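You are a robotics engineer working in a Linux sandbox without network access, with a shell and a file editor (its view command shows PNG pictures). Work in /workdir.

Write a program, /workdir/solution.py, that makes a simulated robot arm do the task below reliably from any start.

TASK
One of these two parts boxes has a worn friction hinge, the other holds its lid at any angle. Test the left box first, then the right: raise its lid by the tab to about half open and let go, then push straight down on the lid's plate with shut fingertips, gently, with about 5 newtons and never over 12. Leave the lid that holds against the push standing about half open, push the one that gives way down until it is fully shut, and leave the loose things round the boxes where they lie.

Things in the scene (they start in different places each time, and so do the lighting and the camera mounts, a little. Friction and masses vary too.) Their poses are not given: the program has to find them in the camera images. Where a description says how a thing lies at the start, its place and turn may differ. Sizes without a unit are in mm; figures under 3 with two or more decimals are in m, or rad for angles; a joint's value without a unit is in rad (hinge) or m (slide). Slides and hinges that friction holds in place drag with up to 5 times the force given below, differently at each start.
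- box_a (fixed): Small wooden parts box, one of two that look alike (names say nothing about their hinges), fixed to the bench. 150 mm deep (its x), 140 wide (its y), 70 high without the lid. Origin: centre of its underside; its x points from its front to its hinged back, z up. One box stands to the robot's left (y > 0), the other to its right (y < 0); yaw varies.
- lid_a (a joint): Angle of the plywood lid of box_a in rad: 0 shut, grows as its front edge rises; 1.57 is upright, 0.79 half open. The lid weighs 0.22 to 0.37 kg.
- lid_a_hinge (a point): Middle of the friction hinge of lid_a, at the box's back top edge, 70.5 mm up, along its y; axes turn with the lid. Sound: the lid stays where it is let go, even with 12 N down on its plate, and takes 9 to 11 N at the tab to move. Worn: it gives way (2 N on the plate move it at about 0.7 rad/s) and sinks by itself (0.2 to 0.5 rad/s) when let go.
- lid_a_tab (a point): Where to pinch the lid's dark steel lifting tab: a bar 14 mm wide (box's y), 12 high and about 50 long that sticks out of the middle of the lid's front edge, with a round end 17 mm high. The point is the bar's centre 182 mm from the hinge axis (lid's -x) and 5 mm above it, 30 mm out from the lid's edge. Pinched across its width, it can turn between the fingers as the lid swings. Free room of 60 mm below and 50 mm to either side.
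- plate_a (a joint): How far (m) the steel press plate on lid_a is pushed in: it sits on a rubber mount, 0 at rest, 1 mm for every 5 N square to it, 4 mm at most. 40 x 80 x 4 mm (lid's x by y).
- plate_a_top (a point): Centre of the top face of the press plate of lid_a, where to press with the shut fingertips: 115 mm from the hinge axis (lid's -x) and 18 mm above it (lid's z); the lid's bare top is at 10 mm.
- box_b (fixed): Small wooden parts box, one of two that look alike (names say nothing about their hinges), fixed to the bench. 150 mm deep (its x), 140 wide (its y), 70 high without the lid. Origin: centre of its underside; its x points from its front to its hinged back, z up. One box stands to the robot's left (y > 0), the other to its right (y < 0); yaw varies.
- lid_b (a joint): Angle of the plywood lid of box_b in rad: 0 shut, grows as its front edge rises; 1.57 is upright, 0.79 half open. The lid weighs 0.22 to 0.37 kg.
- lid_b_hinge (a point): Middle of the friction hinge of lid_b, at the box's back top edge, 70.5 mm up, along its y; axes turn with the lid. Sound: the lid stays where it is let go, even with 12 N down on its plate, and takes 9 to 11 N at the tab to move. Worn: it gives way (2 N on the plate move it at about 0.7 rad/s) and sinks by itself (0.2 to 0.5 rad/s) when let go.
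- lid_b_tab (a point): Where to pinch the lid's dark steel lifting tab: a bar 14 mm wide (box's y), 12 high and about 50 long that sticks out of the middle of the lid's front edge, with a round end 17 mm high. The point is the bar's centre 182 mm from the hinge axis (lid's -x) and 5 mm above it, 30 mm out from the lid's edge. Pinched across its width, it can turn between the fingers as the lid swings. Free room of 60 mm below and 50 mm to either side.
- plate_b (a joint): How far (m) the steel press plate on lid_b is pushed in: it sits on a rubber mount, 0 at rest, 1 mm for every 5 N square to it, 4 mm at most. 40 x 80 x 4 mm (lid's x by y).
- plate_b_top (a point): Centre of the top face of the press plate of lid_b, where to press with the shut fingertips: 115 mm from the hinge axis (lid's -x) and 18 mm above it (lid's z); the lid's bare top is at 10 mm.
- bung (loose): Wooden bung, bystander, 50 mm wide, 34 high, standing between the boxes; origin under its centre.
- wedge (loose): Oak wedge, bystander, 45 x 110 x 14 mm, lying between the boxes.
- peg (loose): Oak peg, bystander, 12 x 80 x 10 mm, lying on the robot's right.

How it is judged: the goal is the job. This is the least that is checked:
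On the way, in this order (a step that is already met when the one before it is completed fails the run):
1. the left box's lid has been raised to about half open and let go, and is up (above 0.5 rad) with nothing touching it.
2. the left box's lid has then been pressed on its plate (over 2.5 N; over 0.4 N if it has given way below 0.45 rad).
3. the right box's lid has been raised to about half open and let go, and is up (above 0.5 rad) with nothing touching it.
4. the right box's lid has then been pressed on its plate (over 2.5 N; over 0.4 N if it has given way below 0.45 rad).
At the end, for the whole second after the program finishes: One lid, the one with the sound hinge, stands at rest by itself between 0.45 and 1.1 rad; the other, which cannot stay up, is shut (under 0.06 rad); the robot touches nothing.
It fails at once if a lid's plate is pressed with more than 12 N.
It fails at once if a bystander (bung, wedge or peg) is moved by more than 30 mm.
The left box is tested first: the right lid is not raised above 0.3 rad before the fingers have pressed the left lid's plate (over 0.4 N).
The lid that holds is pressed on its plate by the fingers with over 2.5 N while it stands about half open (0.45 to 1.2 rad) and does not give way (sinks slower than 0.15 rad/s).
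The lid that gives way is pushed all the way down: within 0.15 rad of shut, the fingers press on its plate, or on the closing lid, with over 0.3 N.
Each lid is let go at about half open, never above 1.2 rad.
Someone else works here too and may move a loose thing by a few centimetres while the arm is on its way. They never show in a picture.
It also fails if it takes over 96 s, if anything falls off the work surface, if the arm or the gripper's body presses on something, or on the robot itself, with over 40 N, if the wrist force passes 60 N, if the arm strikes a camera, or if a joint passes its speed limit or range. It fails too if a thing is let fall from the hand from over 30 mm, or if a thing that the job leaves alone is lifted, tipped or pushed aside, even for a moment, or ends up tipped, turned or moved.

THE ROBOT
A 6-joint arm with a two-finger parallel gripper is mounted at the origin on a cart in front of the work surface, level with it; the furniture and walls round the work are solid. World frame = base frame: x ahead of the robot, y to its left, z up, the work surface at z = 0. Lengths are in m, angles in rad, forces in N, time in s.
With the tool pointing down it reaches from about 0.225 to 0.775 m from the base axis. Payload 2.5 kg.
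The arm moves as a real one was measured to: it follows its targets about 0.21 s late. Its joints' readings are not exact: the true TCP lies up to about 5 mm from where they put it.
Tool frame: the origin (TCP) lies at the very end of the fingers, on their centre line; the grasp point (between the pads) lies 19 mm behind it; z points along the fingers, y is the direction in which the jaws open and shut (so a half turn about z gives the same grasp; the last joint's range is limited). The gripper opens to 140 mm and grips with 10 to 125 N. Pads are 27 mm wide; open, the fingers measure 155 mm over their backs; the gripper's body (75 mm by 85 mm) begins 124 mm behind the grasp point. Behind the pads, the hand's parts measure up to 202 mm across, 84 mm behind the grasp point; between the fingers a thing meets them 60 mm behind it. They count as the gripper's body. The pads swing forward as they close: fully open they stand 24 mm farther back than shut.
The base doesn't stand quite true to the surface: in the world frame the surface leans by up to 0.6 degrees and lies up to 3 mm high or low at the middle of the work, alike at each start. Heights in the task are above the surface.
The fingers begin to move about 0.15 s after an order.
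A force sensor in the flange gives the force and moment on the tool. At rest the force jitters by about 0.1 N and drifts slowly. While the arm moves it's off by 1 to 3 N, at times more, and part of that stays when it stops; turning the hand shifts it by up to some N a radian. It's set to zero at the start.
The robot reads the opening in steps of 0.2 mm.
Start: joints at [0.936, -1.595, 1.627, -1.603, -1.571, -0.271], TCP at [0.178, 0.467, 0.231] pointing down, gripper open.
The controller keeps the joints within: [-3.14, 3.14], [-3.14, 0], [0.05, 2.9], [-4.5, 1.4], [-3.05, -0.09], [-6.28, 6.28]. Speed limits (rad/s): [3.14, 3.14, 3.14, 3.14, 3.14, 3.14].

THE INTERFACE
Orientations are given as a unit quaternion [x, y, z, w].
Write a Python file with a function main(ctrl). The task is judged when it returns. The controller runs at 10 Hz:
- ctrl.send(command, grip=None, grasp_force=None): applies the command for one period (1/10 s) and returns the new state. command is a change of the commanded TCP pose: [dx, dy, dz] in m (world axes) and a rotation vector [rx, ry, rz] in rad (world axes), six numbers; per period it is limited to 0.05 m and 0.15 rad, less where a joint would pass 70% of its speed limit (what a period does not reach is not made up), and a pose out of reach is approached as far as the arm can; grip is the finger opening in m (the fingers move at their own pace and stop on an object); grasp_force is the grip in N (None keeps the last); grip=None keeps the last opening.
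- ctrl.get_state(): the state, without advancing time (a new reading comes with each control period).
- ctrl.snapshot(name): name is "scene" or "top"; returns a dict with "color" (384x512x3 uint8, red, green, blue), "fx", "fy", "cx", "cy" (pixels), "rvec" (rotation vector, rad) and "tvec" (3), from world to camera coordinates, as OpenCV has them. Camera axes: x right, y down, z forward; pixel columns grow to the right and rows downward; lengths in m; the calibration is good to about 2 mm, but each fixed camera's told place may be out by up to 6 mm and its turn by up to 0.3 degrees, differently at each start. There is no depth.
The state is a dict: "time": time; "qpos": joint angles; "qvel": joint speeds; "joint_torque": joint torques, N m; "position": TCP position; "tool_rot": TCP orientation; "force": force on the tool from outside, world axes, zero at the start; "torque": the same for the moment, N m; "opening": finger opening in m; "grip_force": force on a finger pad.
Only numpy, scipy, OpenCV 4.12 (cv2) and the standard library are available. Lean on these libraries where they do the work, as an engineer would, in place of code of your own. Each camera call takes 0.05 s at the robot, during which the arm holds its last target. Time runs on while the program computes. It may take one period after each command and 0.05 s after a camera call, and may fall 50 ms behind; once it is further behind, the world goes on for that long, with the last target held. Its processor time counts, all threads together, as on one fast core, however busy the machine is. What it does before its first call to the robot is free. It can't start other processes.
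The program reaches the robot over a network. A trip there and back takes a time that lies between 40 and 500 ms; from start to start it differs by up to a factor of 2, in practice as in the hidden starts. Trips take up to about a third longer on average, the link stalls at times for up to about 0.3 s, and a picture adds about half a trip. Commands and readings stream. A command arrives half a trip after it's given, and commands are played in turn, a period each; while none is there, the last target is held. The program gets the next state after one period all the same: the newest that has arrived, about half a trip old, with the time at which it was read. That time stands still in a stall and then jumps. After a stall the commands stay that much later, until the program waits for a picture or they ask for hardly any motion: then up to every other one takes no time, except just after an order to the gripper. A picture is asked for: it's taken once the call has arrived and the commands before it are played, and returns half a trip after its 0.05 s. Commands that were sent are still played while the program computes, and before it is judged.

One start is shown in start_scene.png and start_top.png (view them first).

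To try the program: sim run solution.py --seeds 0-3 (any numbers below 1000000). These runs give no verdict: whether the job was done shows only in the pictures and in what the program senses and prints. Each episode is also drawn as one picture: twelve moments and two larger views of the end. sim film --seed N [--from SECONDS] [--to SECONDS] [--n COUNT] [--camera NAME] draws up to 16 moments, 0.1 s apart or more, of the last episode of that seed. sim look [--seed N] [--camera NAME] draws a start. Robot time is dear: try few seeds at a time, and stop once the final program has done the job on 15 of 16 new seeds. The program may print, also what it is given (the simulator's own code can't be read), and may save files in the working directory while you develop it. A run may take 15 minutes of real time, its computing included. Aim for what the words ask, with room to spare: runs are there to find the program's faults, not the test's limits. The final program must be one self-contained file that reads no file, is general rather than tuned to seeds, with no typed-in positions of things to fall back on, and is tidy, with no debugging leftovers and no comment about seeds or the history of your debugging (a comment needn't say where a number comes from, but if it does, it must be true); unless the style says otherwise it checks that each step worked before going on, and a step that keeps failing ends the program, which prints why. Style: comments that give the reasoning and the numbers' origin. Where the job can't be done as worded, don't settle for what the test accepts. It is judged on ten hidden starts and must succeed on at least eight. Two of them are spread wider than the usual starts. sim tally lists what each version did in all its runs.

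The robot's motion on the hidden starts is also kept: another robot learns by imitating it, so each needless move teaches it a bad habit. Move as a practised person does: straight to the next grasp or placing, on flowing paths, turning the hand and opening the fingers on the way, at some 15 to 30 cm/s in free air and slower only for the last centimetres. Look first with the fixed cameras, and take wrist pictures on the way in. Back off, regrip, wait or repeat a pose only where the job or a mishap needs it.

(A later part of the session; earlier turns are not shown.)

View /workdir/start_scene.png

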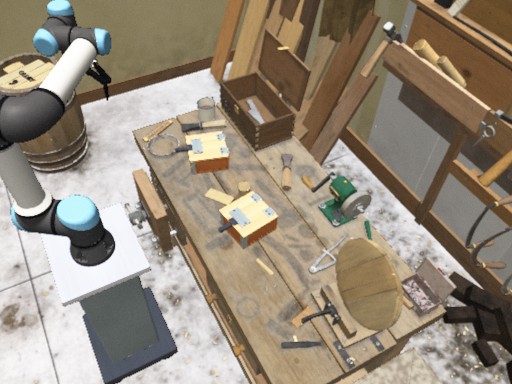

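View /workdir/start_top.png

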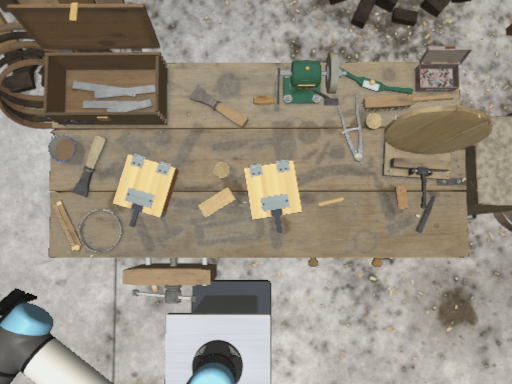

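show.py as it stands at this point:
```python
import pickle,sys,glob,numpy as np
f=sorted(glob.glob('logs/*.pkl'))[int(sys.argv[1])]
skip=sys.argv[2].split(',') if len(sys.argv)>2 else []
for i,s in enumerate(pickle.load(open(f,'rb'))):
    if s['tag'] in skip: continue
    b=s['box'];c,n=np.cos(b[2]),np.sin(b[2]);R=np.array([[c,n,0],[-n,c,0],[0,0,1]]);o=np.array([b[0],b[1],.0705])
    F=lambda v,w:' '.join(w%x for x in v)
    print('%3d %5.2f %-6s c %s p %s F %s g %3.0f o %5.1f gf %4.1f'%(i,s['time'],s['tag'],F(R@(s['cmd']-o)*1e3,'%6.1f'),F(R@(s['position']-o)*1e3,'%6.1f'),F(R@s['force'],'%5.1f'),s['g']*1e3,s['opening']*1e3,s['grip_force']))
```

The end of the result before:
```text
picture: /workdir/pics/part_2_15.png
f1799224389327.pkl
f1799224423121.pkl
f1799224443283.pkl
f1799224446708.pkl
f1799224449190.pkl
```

```bash
cd /workdir; ls -la logs | tail -6; for i in -1 -2 -3; do python3 show.py $i | sed -n '1p'; python3 show.py $i | tail -1;  done; python3 show.py -1 | sed -n '26,85p;200,270p'
```

View /workdir/pics/part_2_15.png

```text
-rw-r--r-- 1 agent agent 172572 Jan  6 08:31 f1799224314652.pkl
-rw-r--r-- 1 agent agent 164216 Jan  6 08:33 f1799224389327.pkl
-rw-r--r-- 1 agent agent 182297 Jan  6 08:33 f1799224423121.pkl
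-rw-r--r-- 1 agent agent 132240 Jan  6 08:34 f1799224443283.pkl
-rw-r--r-- 1 agent agent 164222 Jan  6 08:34 f1799224446708.pkl
-rw-r--r-- 1 agent agent 178812 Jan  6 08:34 f1799224449190.pkl
  0  0.60 reach_ c -670.6   60.5  160.5 p -680.6   61.8  160.7 F  -0.2  -0.1   0.1 g 140 o 140.0 gf  0.0
256 27.23 let_go c  -56.8   -0.0  109.5 p  -78.1    0.4  139.1 F   3.5  -3.1   1.7 g   0 o  18.0 gf  0.0
  0  0.59 reach_ c -209.8  377.0  160.5 p -210.2  385.6  160.7 F  -0.2  -0.3  -0.2 g 140 o 140.0 gf  0.0
235 24.30 withdr c  -56.8   -0.0  151.9 p  -56.6   -0.2  125.3 F  -0.6   0.2  -0.2 g   0 o  -0.0 gf  0.0
  0  0.67 reach_ c -597.2  313.1  160.5 p -605.4  319.4  160.7 F  -0.1   0.3   0.0 g 140 o 140.0 gf  0.0
189 19.95 withdr c  -56.8    0.0  157.3 p  -56.5   -0.1  131.8 F  -0.8   3.1  -0.5 g   0 o  -0.0 gf  0.0
 25  3.08 pinch  c -190.0    0.0   -8.0 p -191.1    0.3    4.3 F   4.0  -3.4  -0.3 g   0 o  64.0 gf  0.0
 26  3.20 pinch  c -190.0    0.0   -8.0 p -190.5    0.0   -3.6 F   3.3  -3.1   0.3 g   0 o  64.0 gf  0.0
 27  3.28 pinch  c -190.0    0.0   -8.0 p -190.2    0.0   -5.9 F   3.4  -3.1  -0.3 g   0 o  60.0 gf  0.0
 28  3.39 pinch  c -190.0    0.0   -8.0 p -190.1   -0.0   -7.3 F   3.3  -3.3   0.3 g   0 o  33.4 gf  0.0
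 29  3.39 pinch  c -190.0    0.0   -8.0 p -190.1   -0.0   -7.3 F   3.3  -3.3   0.3 g   0 o  33.4 gf  0.0
 30  3.59 pinch  c -190.0    0.0   -8.0 p -189.9   -1.8   -7.6 F  -2.9 -21.7  15.8 g   0 o  22.6 gf  9.3
 31  3.69 pinch  c -190.0   -0.0   -8.0 p -189.9    5.1   -7.7 F  -3.1 -21.6  15.8 g   0 o  22.6 gf  9.3
 32  3.79 pinch  c -190.0   -0.0   -8.0 p -189.8    5.1   -7.7 F  -3.2 -21.9  16.2 g   0 o  22.6 gf  9.3
 33  3.88 pinch  c -190.0   -0.0   -8.0 p -189.8    5.0   -7.7 F  -3.0 -21.2  16.2 g   0 o  22.4 gf  9.2
 34  3.98 pinch  c -190.0   -0.0   -8.0 p -189.8    3.2   -7.7 F  -3.7 -21.7  18.0 g   0 o  18.6 gf  9.3
 35  4.08 pinch  c -190.0   -0.0   -8.0 p -189.8    0.6   -7.6 F  -3.5 -18.2  15.6 g   0 o  13.8 gf 10.0
 36  4.20 lift   c -190.0   -0.0   -8.0 p -189.8    0.3   -7.5 F  -0.2  -8.3   8.9 g   0 o  13.8 gf  9.6
 37  4.30 lift   c -189.8   -0.0   -2.8 p -189.9    0.2   -7.4 F  -0.5  -6.4   9.9 g   0 o  12.7 gf 31.5
 38  4.38 lift   c -188.9    0.0    8.2 p -189.9    0.1   -7.4 F   1.1  -4.4   5.4 g   0 o  12.7 gf 31.1
 39  4.49 lift   c -187.1   -0.0   20.5 p -189.9    0.0   -6.4 F   7.7   1.2 -11.1 g   0 o  12.7 gf 29.5
 40  4.60 lift   c -184.5   -0.0   32.7 p -189.7    0.0   -1.6 F   9.1   1.3 -13.2 g   0 o  12.7 gf 29.3
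 41  4.69 lift   c -181.0    0.1   44.6 p -189.0    0.0    5.9 F   7.7   1.0 -13.3 g   0 o  12.7 gf 29.2
 42  4.80 lift   c -176.7    0.2   56.3 p -187.5   -0.0   17.2 F   5.6   0.4 -13.5 g   0 o  12.7 gf 29.1
 43  4.90 lift   c -171.6    0.3   67.7 p -185.2   -0.1   28.5 F   3.7  -1.8 -12.8 g   0 o  12.7 gf 29.0
 44  4.99 lift   c -165.9    0.3   78.8 p -182.4   -0.1   39.1 F   1.4  -3.2 -12.6 g   0 o  12.7 gf 29.0
 45  5.09 lift   c -159.5    0.3   89.4 p -178.7   -0.1   50.6 F  -1.1  -4.9 -10.8 g   0 o  12.7 gf 29.0
 46  5.17 lift   c -152.5    0.3   99.7 p -175.4   -0.2   59.2 F  -2.1  -5.7 -10.8 g   0 o  12.7 gf 29.0
 47  5.28 lift   c -144.8    0.2  109.5 p -169.4   -0.2   72.2 F  -5.0  -7.9  -9.6 g   0 o  12.7 gf 29.0
 48  5.38 lift   c -136.6    0.1  118.7 p -164.0   -0.3   82.1 F  -6.8  -9.1  -8.2 g   0 o  12.7 gf 29.1
 49  5.47 lift   c -128.8   -0.0  126.5 p -157.5   -0.4   92.5 F  -9.1 -10.1  -6.4 g   0 o  12.7 gf 29.1
 50  5.58 lift   c -125.1   -0.2  130.1 p -149.6   -0.5  103.4 F  -9.8 -11.0  -6.2 g   0 o  12.7 gf 29.2
 51  5.70 lift   c -125.2   -0.4  130.2 p -140.5   -0.6  114.2 F  -9.4 -11.3  -4.4 g   0 o  12.7 gf 29.2
 52  5.80 lift   c -125.3   -0.6  130.3 p -133.8   -0.7  121.5 F  -7.6 -10.3  -5.4 g   0 o  12.7 gf 29.1
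 53  5.89 lift   c -125.4   -0.8  130.4 p -129.9   -0.8  125.4 F  -4.9  -8.5  -7.5 g   0 o  12.7 gf 28.8
 54  5.99 let_go c -125.4   -0.8  130.4 p -127.9   -0.9  127.4 F  -2.8  -6.1 -10.2 g  34 o  12.7 gf 28.6
 55  6.09 let_go c -122.5   -0.8  133.1 p -127.1   -1.0  128.2 F  -1.3  -4.5 -12.2 g  34 o  12.7 gf 28.4
 56  6.19 let_go c -115.1   -0.7  138.9 p -126.7   -1.0  128.5 F   2.0  -4.1  -3.9 g  34 o  15.0 gf  0.0
 57  6.28 let_go c -101.8   -0.6  145.5 p -124.8   -0.7  130.7 F   3.0  -3.1   0.1 g  34 o  33.4 gf  0.0
 58  6.40 let_go c  -81.7   -0.4  146.7 p -121.2   -0.7  133.9 F   3.1  -3.4  -0.6 g  34 o  34.1 gf  0.0
 59  6.48 let_go c  -64.8   -0.1  136.0 p -115.4   -0.6  137.7 F   2.5  -3.6  -0.5 g   0 o  34.1 gf  0.0
 60  6.57 let_go c  -58.4   -0.0  122.7 p -106.0   -0.4  141.8 F   1.6  -3.1   0.3 g   0 o  34.1 gf  0.0
 61  6.57 let_go c  -56.9   -0.0  113.5 p -106.0   -0.4  141.8 F   1.6  -3.1   0.3 g   0 o  34.1 gf  0.0
 62  6.57 let_go c  -56.8   -0.0  109.5 p -106.0   -0.4  141.8 F   1.6  -3.1   0.3 g   0 o  34.1 gf  0.0
 63  6.89 press  c  -56.8   -0.0  109.5 p  -64.8   -0.1  128.6 F   3.6  -3.3   0.2 g   0 o   0.0 gf  0.0
 64  6.99 press  c  -56.8   -0.0  109.5 p  -60.9   -0.1  124.6 F   3.1  -3.3   1.1 g   0 o   0.0 gf  0.0
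 65  7.08 press  c  -56.8   -0.0  109.5 p  -59.0   -0.0  120.3 F   3.6  -3.4   1.0 g   0 o   0.0 gf  0.0
 66  7.20 press  c  -56.8   -0.0  109.5 p  -57.6   -0.0  114.0 F   4.0  -3.5   0.2 g   0 o   0.0 gf  0.0
 67  7.29 press  c  -56.8   -0.0  108.7 p  -57.1   -0.0  111.5 F   3.7  -3.6   0.7 g   0 o   0.0 gf  0.0
 68  7.39 press  c  -56.8   -0.0  107.2 p  -56.9   -0.0  110.3 F   3.4  -3.5   0.4 g   0 o   0.0 gf  0.0
 69  7.49 press  c  -56.8   -0.0  105.7 p  -56.8   -0.0  109.8 F   3.3  -3.4   0.8 g   0 o   0.0 gf  0.0
 70  7.58 press  c  -56.8   -0.0  105.3 p  -56.8    0.0  109.2 F   3.2  -3.4   0.6 g   0 o   0.0 gf  0.0
 71  7.69 press  c  -56.8   -0.0  104.9 p  -56.8    0.0  108.2 F   3.3  -3.5   0.7 g   0 o   0.0 gf  0.0
 72  7.79 press  c  -56.8   -0.0  104.1 p  -56.8    0.0  107.0 F   3.4  -3.4   0.6 g   0 o   0.0 gf  0.0
 73  7.89 press  c  -56.8   -0.0  103.2 p  -56.8   -0.0  106.1 F   3.6  -3.3   0.7 g   0 o   0.0 gf  0.0
 74  7.99 press  c  -56.8   -0.0  102.4 p  -56.8    0.0  105.4 F   3.4  -3.4   0.8 g   0 o   0.0 gf  0.0
 75  8.08 press  c  -56.8   -0.0  101.9 p  -56.8   -0.0  104.8 F   3.3  -3.2   0.8 g   0 o   0.0 gf  0.0
 76  8.17 press  c  -56.8   -0.0  101.4 p  -56.8    0.0  104.2 F   3.5  -3.1   0.9 g   0 o   0.0 gf  0.0
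 77  8.29 press  c  -56.8   -0.0  101.0 p  -56.8   -0.0  103.2 F   3.4  -3.3   1.0 g   0 o   0.0 gf  0.0
 78  8.39 press  c  -56.8   -0.0  100.2 p  -56.8   -0.0  102.5 F   3.6  -3.5   1.0 g   0 o   0.0 gf  0.0
 79  8.49 press  c  -56.8   -0.0   99.7 p  -56.7    0.0  102.0 F   3.7  -3.0   1.7 g   0 o   0.0 gf  0.3
 80  8.59 press  c  -56.8   -0.0   99.5 p  -56.7    0.0  101.6 F   3.7  -3.4   2.6 g   0 o  -0.0 gf  0.7
 81  8.68 press  c  -56.8   -0.0   99.5 p  -56.6    0.1  101.2 F   3.5  -3.2   3.7 g   0 o  -0.0 gf  1.1
 82  8.68 press  c  -56.8   -0.0   99.5 p  -56.6    0.1  101.2 F   3.5  -3.2   3.7 g   0 o  -0.0 gf  1.1
 83  8.88 press  c  -56.8   -0.0   99.5 p  -56.5    0.1  100.5 F   3.5  -3.5   6.5 g   0 o  -0.0 gf  1.9
 84  8.99 press  c  -56.8   -0.0  100.1 p  -56.5    0.1  100.3 F   3.5  -3.8   6.7 g   0 o  -0.0 gf  2.1
199 20.97 reach_ c -136.9    0.0  135.9 p -114.9    0.7  198.3 F   3.0  -3.1   1.5 g  64 o  62.1 gf  0.0
200 21.07 reach_ c -136.9    0.0  124.3 p -126.0    0.7  180.7 F   3.1  -3.0   0.4 g  64 o  64.0 gf  0.0
201 21.18 reach_ c -136.9    0.0  118.8 p -132.2    0.6  159.9 F   2.8  -3.9   0.4 g  64 o  64.0 gf  0.0
202 21.27 reach_ c -136.9    0.0  118.8 p -134.7    0.4  144.3 F   3.1  -3.1   0.2 g  64 o  64.0 gf  0.0
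203 21.36 pinch  c -136.9    0.0  118.8 p -135.9    0.2  132.5 F   3.1  -3.4  -0.1 g   0 o  64.0 gf  0.0
204 21.45 pinch  c -136.9    0.0  118.8 p -136.6    0.1  125.1 F   3.5  -2.8  -0.1 g   0 o  64.0 gf  0.0
205 21.57 pinch  c -136.9    0.0  118.8 p -136.8    0.0  121.1 F   3.4  -2.9   0.6 g   0 o  61.7 gf  0.0
206 21.66 pinch  c -136.9    0.0  118.8 p -136.9    0.0  119.7 F   3.6  -3.2   0.5 g   0 o  39.5 gf  0.0
207 21.75 pinch  c -136.9    0.0  118.8 p -136.9   -0.0  119.2 F   3.6  -3.4   0.7 g   0 o  16.7 gf  0.0
208 21.86 pinch  c -136.9    0.0  118.8 p -136.9   -0.8  119.2 F   0.7 -10.6   6.2 g   0 o  13.8 gf 11.2
209 21.98 pinch  c -136.9    0.0  118.8 p -136.9    0.3  119.2 F   0.3 -10.9   6.9 g   0 o  13.8 gf 11.2
210 22.06 lift   c -136.9    0.0  118.8 p -136.9    0.3  119.2 F   0.3 -10.8   6.9 g   0 o  13.8 gf 11.2
211 22.18 lift   c -134.3   -0.0  121.5 p -136.9    0.2  119.2 F   0.3  -8.4   7.0 g   0 o  12.5 gf 41.5
212 22.26 lift   c -128.1   -0.0  127.4 p -136.9    0.1  119.2 F   1.3  -6.4   5.8 g   0 o  12.5 gf 41.4
213 22.35 lift   c -125.3    0.0  130.0 p -136.8    0.0  119.4 F  -1.4  -4.4  -0.8 g   0 o  12.5 gf 40.7
214 22.47 lift   c -125.3    0.0  130.0 p -135.0   -0.1  121.2 F  -4.2  -3.4  -6.7 g   0 o  12.5 gf 40.1
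215 22.54 lift   c -125.3    0.0  130.0 p -132.4   -0.1  123.6 F  -3.7  -3.4  -8.7 g   0 o  12.5 gf 39.9
216 22.67 lift   c -125.3    0.0  130.0 p -128.8   -0.1  126.6 F  -3.0  -3.7 -10.1 g   0 o  12.5 gf 39.8
217 22.77 lift   c -125.3    0.0  130.0 p -127.5   -0.2  127.7 F  -2.8  -3.3 -10.7 g  34 o  12.5 gf 39.7
218 22.84 withdr c -125.3    0.0  133.6 p -127.1   -0.2  128.1 F  -2.4  -2.8 -10.8 g  34 o  12.5 gf 39.7
219 22.97 withdr c -125.3    0.0  142.8 p -126.7   -0.2  128.4 F   1.6  -3.0  -3.5 g  34 o  14.8 gf  0.0
220 23.07 withdr c -125.3    0.0  157.7 p -125.4    0.0  130.7 F   3.1  -2.9  -0.6 g  34 o  33.6 gf  0.0
221 23.17 withdr c -125.3    0.0  172.6 p -125.3   -0.0  134.6 F   3.5  -3.2  -1.1 g  34 o  34.1 gf  0.0
222 23.27 withdr c -125.3    0.0  181.8 p -125.3   -0.0  142.7 F   3.6  -3.4  -1.3 g  34 o  34.1 gf  0.0
223 23.35 withdr c -125.3    0.0  185.5 p -125.1    0.1  152.4 F   3.0  -3.2  -1.3 g  34 o  34.1 gf  0.0
224 23.47 withdr c -125.3    0.0  185.5 p -125.0    0.2  166.8 F   4.2  -2.6   0.2 g  34 o  34.1 gf  0.0
225 24.12 reach_ c -125.4   -0.0  189.3 p -125.2    0.0  185.4 F   3.8  -3.2  -0.5 g  34 o  34.1 gf  0.0
226 24.23 reach_ c -126.5    0.0  198.5 p -125.3   -0.0  185.5 F   3.5  -3.2  -0.6 g  34 o  34.1 gf  0.0
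227 24.32 reach_ c -130.6   -0.0  212.7 p -125.4   -0.0  187.0 F   3.6  -3.2  -0.8 g  34 o  34.1 gf  0.0
228 24.43 reach_ c -135.8    0.0  195.7 p -126.0   -0.0  192.4 F   3.6  -2.8  -1.0 g  64 o  34.1 gf  0.0
229 24.53 reach_ c -136.7    0.0  171.0 p -127.8    0.1  201.0 F   3.8  -3.0   0.8 g  64 o  34.1 gf  0.0
230 24.63 reach_ c -136.9    0.0  149.7 p -130.7    0.2  201.9 F   4.2  -3.3   2.0 g  64 o  39.9 gf  0.0
231 24.73 reach_ c -136.9    0.0  133.9 p -133.2    0.4  192.0 F   3.5  -2.9   1.9 g  64 o  62.1 gf  0.0
232 24.82 reach_ c -136.9    0.0  123.8 p -134.8    0.4  176.1 F   4.0  -3.3  -0.1 g  64 o  64.0 gf  0.0
233 24.93 reach_ c -136.9    0.0  118.8 p -135.9    0.3  154.7 F   4.0  -3.6   0.5 g  64 o  64.0 gf  0.0
234 25.02 reach_ c -136.9    0.0  118.8 p -136.4    0.2  140.7 F   4.2  -2.8  -0.1 g  64 o  64.0 gf  0.0
235 25.13 pinch  c -136.9    0.0  118.8 p -136.7    0.1  128.9 F   3.6  -3.4   0.1 g   0 o  64.0 gf  0.0
236 25.21 pinch  c -136.9    0.0  118.8 p -136.9    0.0  124.1 F   3.7  -3.0   0.4 g   0 o  64.0 gf  0.0
237 25.33 pinch  c -136.9    0.0  118.8 p -136.9    0.0  120.5 F   3.2  -3.2   0.3 g   0 o  58.1 gf  0.0
238 25.43 pinch  c -136.9    0.0  118.8 p -136.9   -0.0  119.5 F   3.6  -3.1   0.6 g   0 o  35.5 gf  0.0
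239 25.52 pinch  c -136.9    0.0  118.8 p -136.9   -0.0  119.1 F   2.3  -4.4   5.3 g   0 o  13.4 gf 15.5
240 25.62 pinch  c -136.9    0.0  118.8 p -136.9    0.1  119.1 F   2.4  -4.1   3.7 g   0 o  13.4 gf 15.1
241 25.72 lift   c -136.9    0.0  118.8 p -136.9    0.1  119.1 F   2.3  -4.2   3.8 g   0 o  13.4 gf 15.1
242 25.82 lift   c -134.3   -0.0  121.5 p -136.9    0.1  119.2 F   1.7  -4.2   5.3 g   0 o  12.1 gf 52.6
243 25.93 lift   c -128.1    0.0  127.4 p -136.9    0.0  119.2 F   1.7  -4.6   4.3 g   0 o  12.1 gf 52.5
244 25.96 lift   c -125.3    0.0  130.0 p -136.9   -0.0  119.2 F   0.9  -4.2   2.1 g   0 o  12.1 gf 52.3
245 26.10 lift   c -125.3    0.0  130.0 p -135.4   -0.1  120.7 F  -2.9  -3.5  -7.0 g   0 o  11.9 gf 51.4
246 26.23 lift   c -125.3    0.0  130.0 p -131.3   -0.1  124.1 F  -0.3  -3.1 -11.7 g   0 o  11.9 gf 50.9
247 26.32 lift   c -125.2   -0.0  129.8 p -128.9   -0.2  126.1 F   1.7  -2.0 -13.4 g   0 o  11.9 gf 50.5
248 26.43 let_go c -125.2   -0.0  129.8 p -127.2   -0.2  127.4 F   2.2  -2.0 -15.1 g  34 o  11.9 gf 50.3
249 26.53 let_go c -122.3   -0.0  132.6 p -126.6   -0.2  127.9 F   2.2  -1.7 -15.3 g  34 o  11.9 gf 50.2
250 26.62 let_go c -114.9   -0.0  138.4 p -126.4   -0.2  128.1 F   2.3  -1.8 -15.3 g  34 o  11.9 gf 50.2
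251 26.73 let_go c -101.7   -0.0  145.0 p -125.0   -0.0  129.7 F   2.8  -3.4  -0.2 g  34 o  30.1 gf  0.0
252 26.82 let_go c  -81.6   -0.0  146.4 p -123.1    0.0  131.7 F   2.9  -2.6  -0.2 g  34 o  34.1 gf  0.0
253 26.93 let_go c  -64.8   -0.0  135.9 p -117.3    0.1  135.9 F   2.4  -3.2  -0.3 g   0 o  34.1 gf  0.0
254 27.02 let_go c  -58.4   -0.0  122.6 p -108.1    0.3  140.6 F   2.1  -3.1  -0.2 g   0 o  34.1 gf  0.0
255 27.12 let_go c  -56.9   -0.0  113.4 p  -94.7    0.4  143.1 F   2.3  -3.7   1.8 g   0 o  34.1 gf  0.0
256 27.23 let_go c  -56.8   -0.0  109.5 p  -78.1    0.4  139.1 F   3.5  -3.1   1.7 g   0 o  18.0 gf  0.0
```

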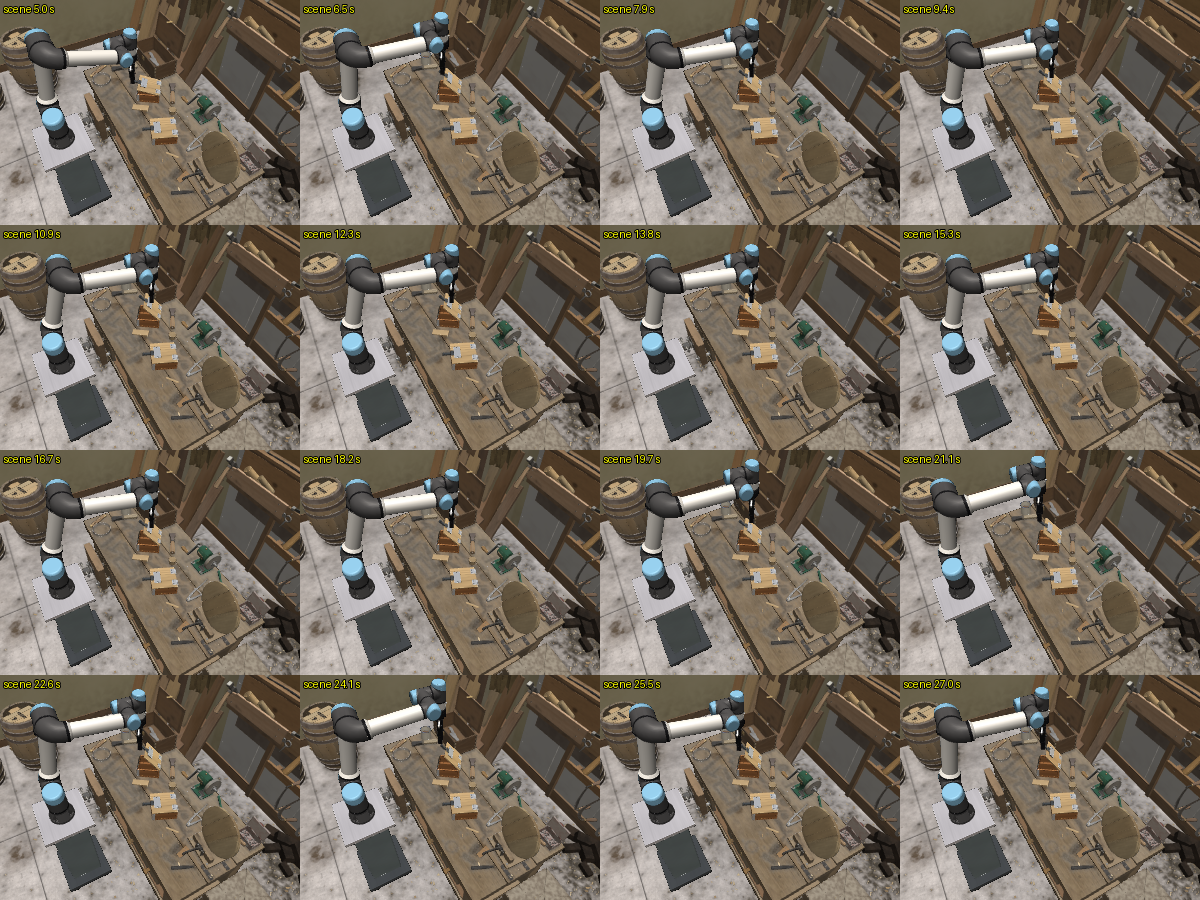

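```bash
cd /workdir; python3 show.py -1 | sed -n '86,135p'
```

```text
 85  9.09 press  c  -56.8   -0.0  100.0 p  -56.5    0.1  100.3 F   3.5  -3.5   6.6 g   0 o  -0.0 gf  2.1
 86  9.18 press  c  -56.8   -0.0  100.0 p  -56.4    0.1  100.4 F   4.0  -3.2   5.7 g   0 o  -0.0 gf  1.9
 87  9.18 press  c  -56.8   -0.0   99.8 p  -56.4    0.1  100.4 F   4.0  -3.2   5.7 g   0 o  -0.0 gf  1.9
 88  9.18 press  c  -56.8   -0.0   99.8 p  -56.4    0.1  100.4 F   4.0  -3.2   5.7 g   0 o  -0.0 gf  1.9
 89  9.48 press  c  -56.8   -0.0   99.8 p  -56.4    0.1  100.5 F   4.5  -3.4   4.7 g   0 o  -0.0 gf  1.8
 90  9.57 press  c  -56.8   -0.0   99.5 p  -56.4    0.1  100.5 F   4.3  -3.1   4.8 g   0 o  -0.0 gf  1.8
 91  9.69 press  c  -56.8   -0.0   99.5 p  -56.4    0.1  100.4 F   3.8  -3.3   5.4 g   0 o  -0.0 gf  1.9
 92  9.78 press  c  -56.8   -0.0   99.5 p  -56.4    0.1  100.4 F   3.9  -3.5   5.6 g   0 o  -0.0 gf  1.9
 93  9.90 press  c  -56.8   -0.0   99.5 p  -56.5    0.1  100.3 F   3.5  -3.4   6.4 g   0 o  -0.0 gf  2.1
 94  9.99 press  c  -56.8   -0.0   99.9 p  -56.5    0.1  100.2 F   3.3  -3.7   7.1 g   0 o  -0.0 gf  2.1
 95 10.07 press  c  -56.8   -0.0  100.1 p  -56.5    0.1  100.2 F   3.1  -3.7   6.9 g   0 o  -0.0 gf  2.2
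 96 10.19 press  c  -56.8   -0.0  100.0 p  -56.5    0.1  100.2 F   3.5  -3.8   6.9 g   0 o  -0.0 gf  2.1
 97 10.29 press  c  -56.8   -0.0  100.0 p  -56.4    0.1  100.4 F   4.0  -3.2   5.6 g   0 o  -0.0 gf  1.9
 98 10.39 press  c  -56.8   -0.0   99.7 p  -56.4    0.1  100.5 F   4.2  -3.2   4.9 g   0 o  -0.0 gf  1.8
 99 10.48 press  c  -56.8   -0.0   99.5 p  -56.4    0.1  100.5 F   4.7  -3.2   4.2 g   0 o  -0.0 gf  1.7
100 10.58 press  c  -56.8   -0.0   99.4 p  -56.4    0.1  100.5 F   4.5  -3.1   4.5 g   0 o  -0.0 gf  1.7
101 10.70 press  c  -56.8   -0.0   99.4 p  -56.4    0.1  100.4 F   4.2  -3.3   5.5 g   0 o  -0.0 gf  1.9
102 10.79 press  c  -56.8   -0.0   99.4 p  -56.5    0.1  100.3 F   3.7  -3.6   6.1 g   0 o  -0.0 gf  2.0
103 10.89 press  c  -56.8   -0.0   99.4 p  -56.5    0.1  100.2 F   3.3  -3.6   7.1 g   0 o  -0.0 gf  2.2
104 10.94 press  c  -56.8   -0.0  100.1 p  -56.5    0.1  100.2 F   3.0  -3.8   7.4 g   0 o  -0.0 gf  2.2
105 11.08 press  c  -56.8   -0.0  100.2 p  -56.4    0.1  100.1 F   3.5  -3.7   7.0 g   0 o  -0.0 gf  2.3
106 11.19 press  c  -56.8   -0.0  100.0 p  -56.4    0.1  100.2 F   3.6  -3.6   6.6 g   0 o  -0.0 gf  2.2
107 11.29 press  c  -56.8   -0.0   99.9 p  -56.4    0.1  100.3 F   4.5  -3.4   4.9 g   0 o  -0.0 gf  1.9
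108 11.40 press  c  -56.8   -0.0   99.4 p  -56.4    0.1  100.5 F   5.0  -3.3   3.9 g   0 o  -0.0 gf  1.7
109 11.48 press  c  -56.8   -0.0   99.3 p  -56.4    0.1  100.5 F   4.9  -3.1   3.9 g   0 o  -0.0 gf  1.7
110 11.59 press  c  -56.8   -0.0   99.3 p  -56.4    0.1  100.4 F   4.7  -3.3   4.5 g   0 o  -0.0 gf  1.8
111 11.70 press  c  -56.8   -0.0   99.3 p  -56.4    0.1  100.2 F   3.9  -3.6   6.2 g   0 o  -0.0 gf  2.1
112 11.80 press  c  -56.8   -0.0   99.8 p  -56.4    0.1  100.1 F   3.7  -3.4   6.7 g   0 o  -0.0 gf  2.2
113 11.90 press  c  -56.8   -0.0   99.9 p  -56.4    0.1  100.1 F   3.4  -4.0   7.4 g   0 o  -0.0 gf  2.3
114 11.98 press  c  -56.8   -0.0  100.1 p  -56.4    0.1  100.1 F   3.4  -3.8   7.1 g   0 o  -0.0 gf  2.3
115 12.10 press  c  -56.8   -0.0  100.0 p  -56.4    0.1  100.2 F   4.4  -3.5   5.8 g   0 o  -0.0 gf  2.1
116 12.18 press  c  -56.8   -0.0   99.7 p  -56.4    0.1  100.3 F   4.4  -3.3   5.0 g   0 o  -0.0 gf  1.9
117 12.30 press  c  -56.8   -0.0   99.4 p  -56.4    0.1  100.4 F   5.0  -3.4   4.2 g   0 o  -0.0 gf  1.7
118 12.38 press  c  -56.8   -0.0   99.3 p  -56.4    0.1  100.4 F   5.1  -3.4   4.1 g   0 o  -0.0 gf  1.7
119 12.47 press  c  -56.8   -0.0   99.3 p  -56.4    0.1  100.4 F   4.7  -3.4   4.9 g   0 o  -0.0 gf  1.9
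120 12.60 press  c  -56.8   -0.0   99.3 p  -56.4    0.1  100.2 F   3.9  -3.8   6.0 g   0 o  -0.0 gf  2.1
121 12.68 press  c  -56.8   -0.0   99.3 p  -56.4    0.1  100.1 F   3.6  -3.7   6.7 g   0 o  -0.0 gf  2.2
122 12.80 press  c  -56.8   -0.0   99.9 p  -56.4    0.1  100.1 F   3.4  -3.8   7.2 g   0 o  -0.0 gf  2.3
123 12.89 press  c  -56.8   -0.0  100.0 p  -56.4    0.1  100.1 F   3.4  -4.0   7.1 g   0 o  -0.0 gf  2.3
124 12.98 press  c  -56.8   -0.0  100.0 p  -56.4    0.1  100.1 F   3.8  -3.8   7.1 g   0 o  -0.0 gf  2.3
125 13.09 press  c  -56.8   -0.0  100.0 p  -56.4    0.1  100.3 F   4.3  -3.7   5.6 g   0 o  -0.0 gf  2.0
126 13.19 press  c  -56.8   -0.0   99.6 p  -56.4    0.1  100.4 F   4.9  -3.7   4.7 g   0 o  -0.0 gf  1.8
127 13.29 press  c  -56.8   -0.0   99.4 p  -56.4    0.1  100.4 F   4.9  -3.4   3.9 g   0 o  -0.0 gf  1.8
128 13.40 press  c  -56.8   -0.0   99.3 p  -56.4    0.1  100.4 F   4.8  -3.4   4.3 g   0 o  -0.0 gf  1.8
129 13.47 press  c  -56.8   -0.0   99.3 p  -56.4    0.1  100.3 F   4.5  -3.3   5.1 g   0 o  -0.0 gf  1.9
130 13.57 press  c  -56.8   -0.0   99.3 p  -56.4    0.1  100.2 F   4.1  -3.5   6.1 g   0 o  -0.0 gf  2.1
131 13.69 press  c  -56.8   -0.0   99.3 p  -56.4    0.1  100.1 F   3.6  -3.7   6.8 g   0 o  -0.0 gf  2.2
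132 13.78 press  c  -56.8   -0.0   99.9 p  -56.4    0.1  100.1 F   3.5  -3.9   7.2 g   0 o  -0.0 gf  2.3
133 13.89 press  c  -56.8   -0.0  100.0 p  -56.4    0.1  100.1 F   3.5  -3.9   7.1 g   0 o  -0.0 gf  2.3
134 14.00 press  c  -56.8   -0.0  100.0 p  -56.4    0.1  100.1 F   3.6  -3.8   7.0 g   0 o  -0.0 gf  2.3
```

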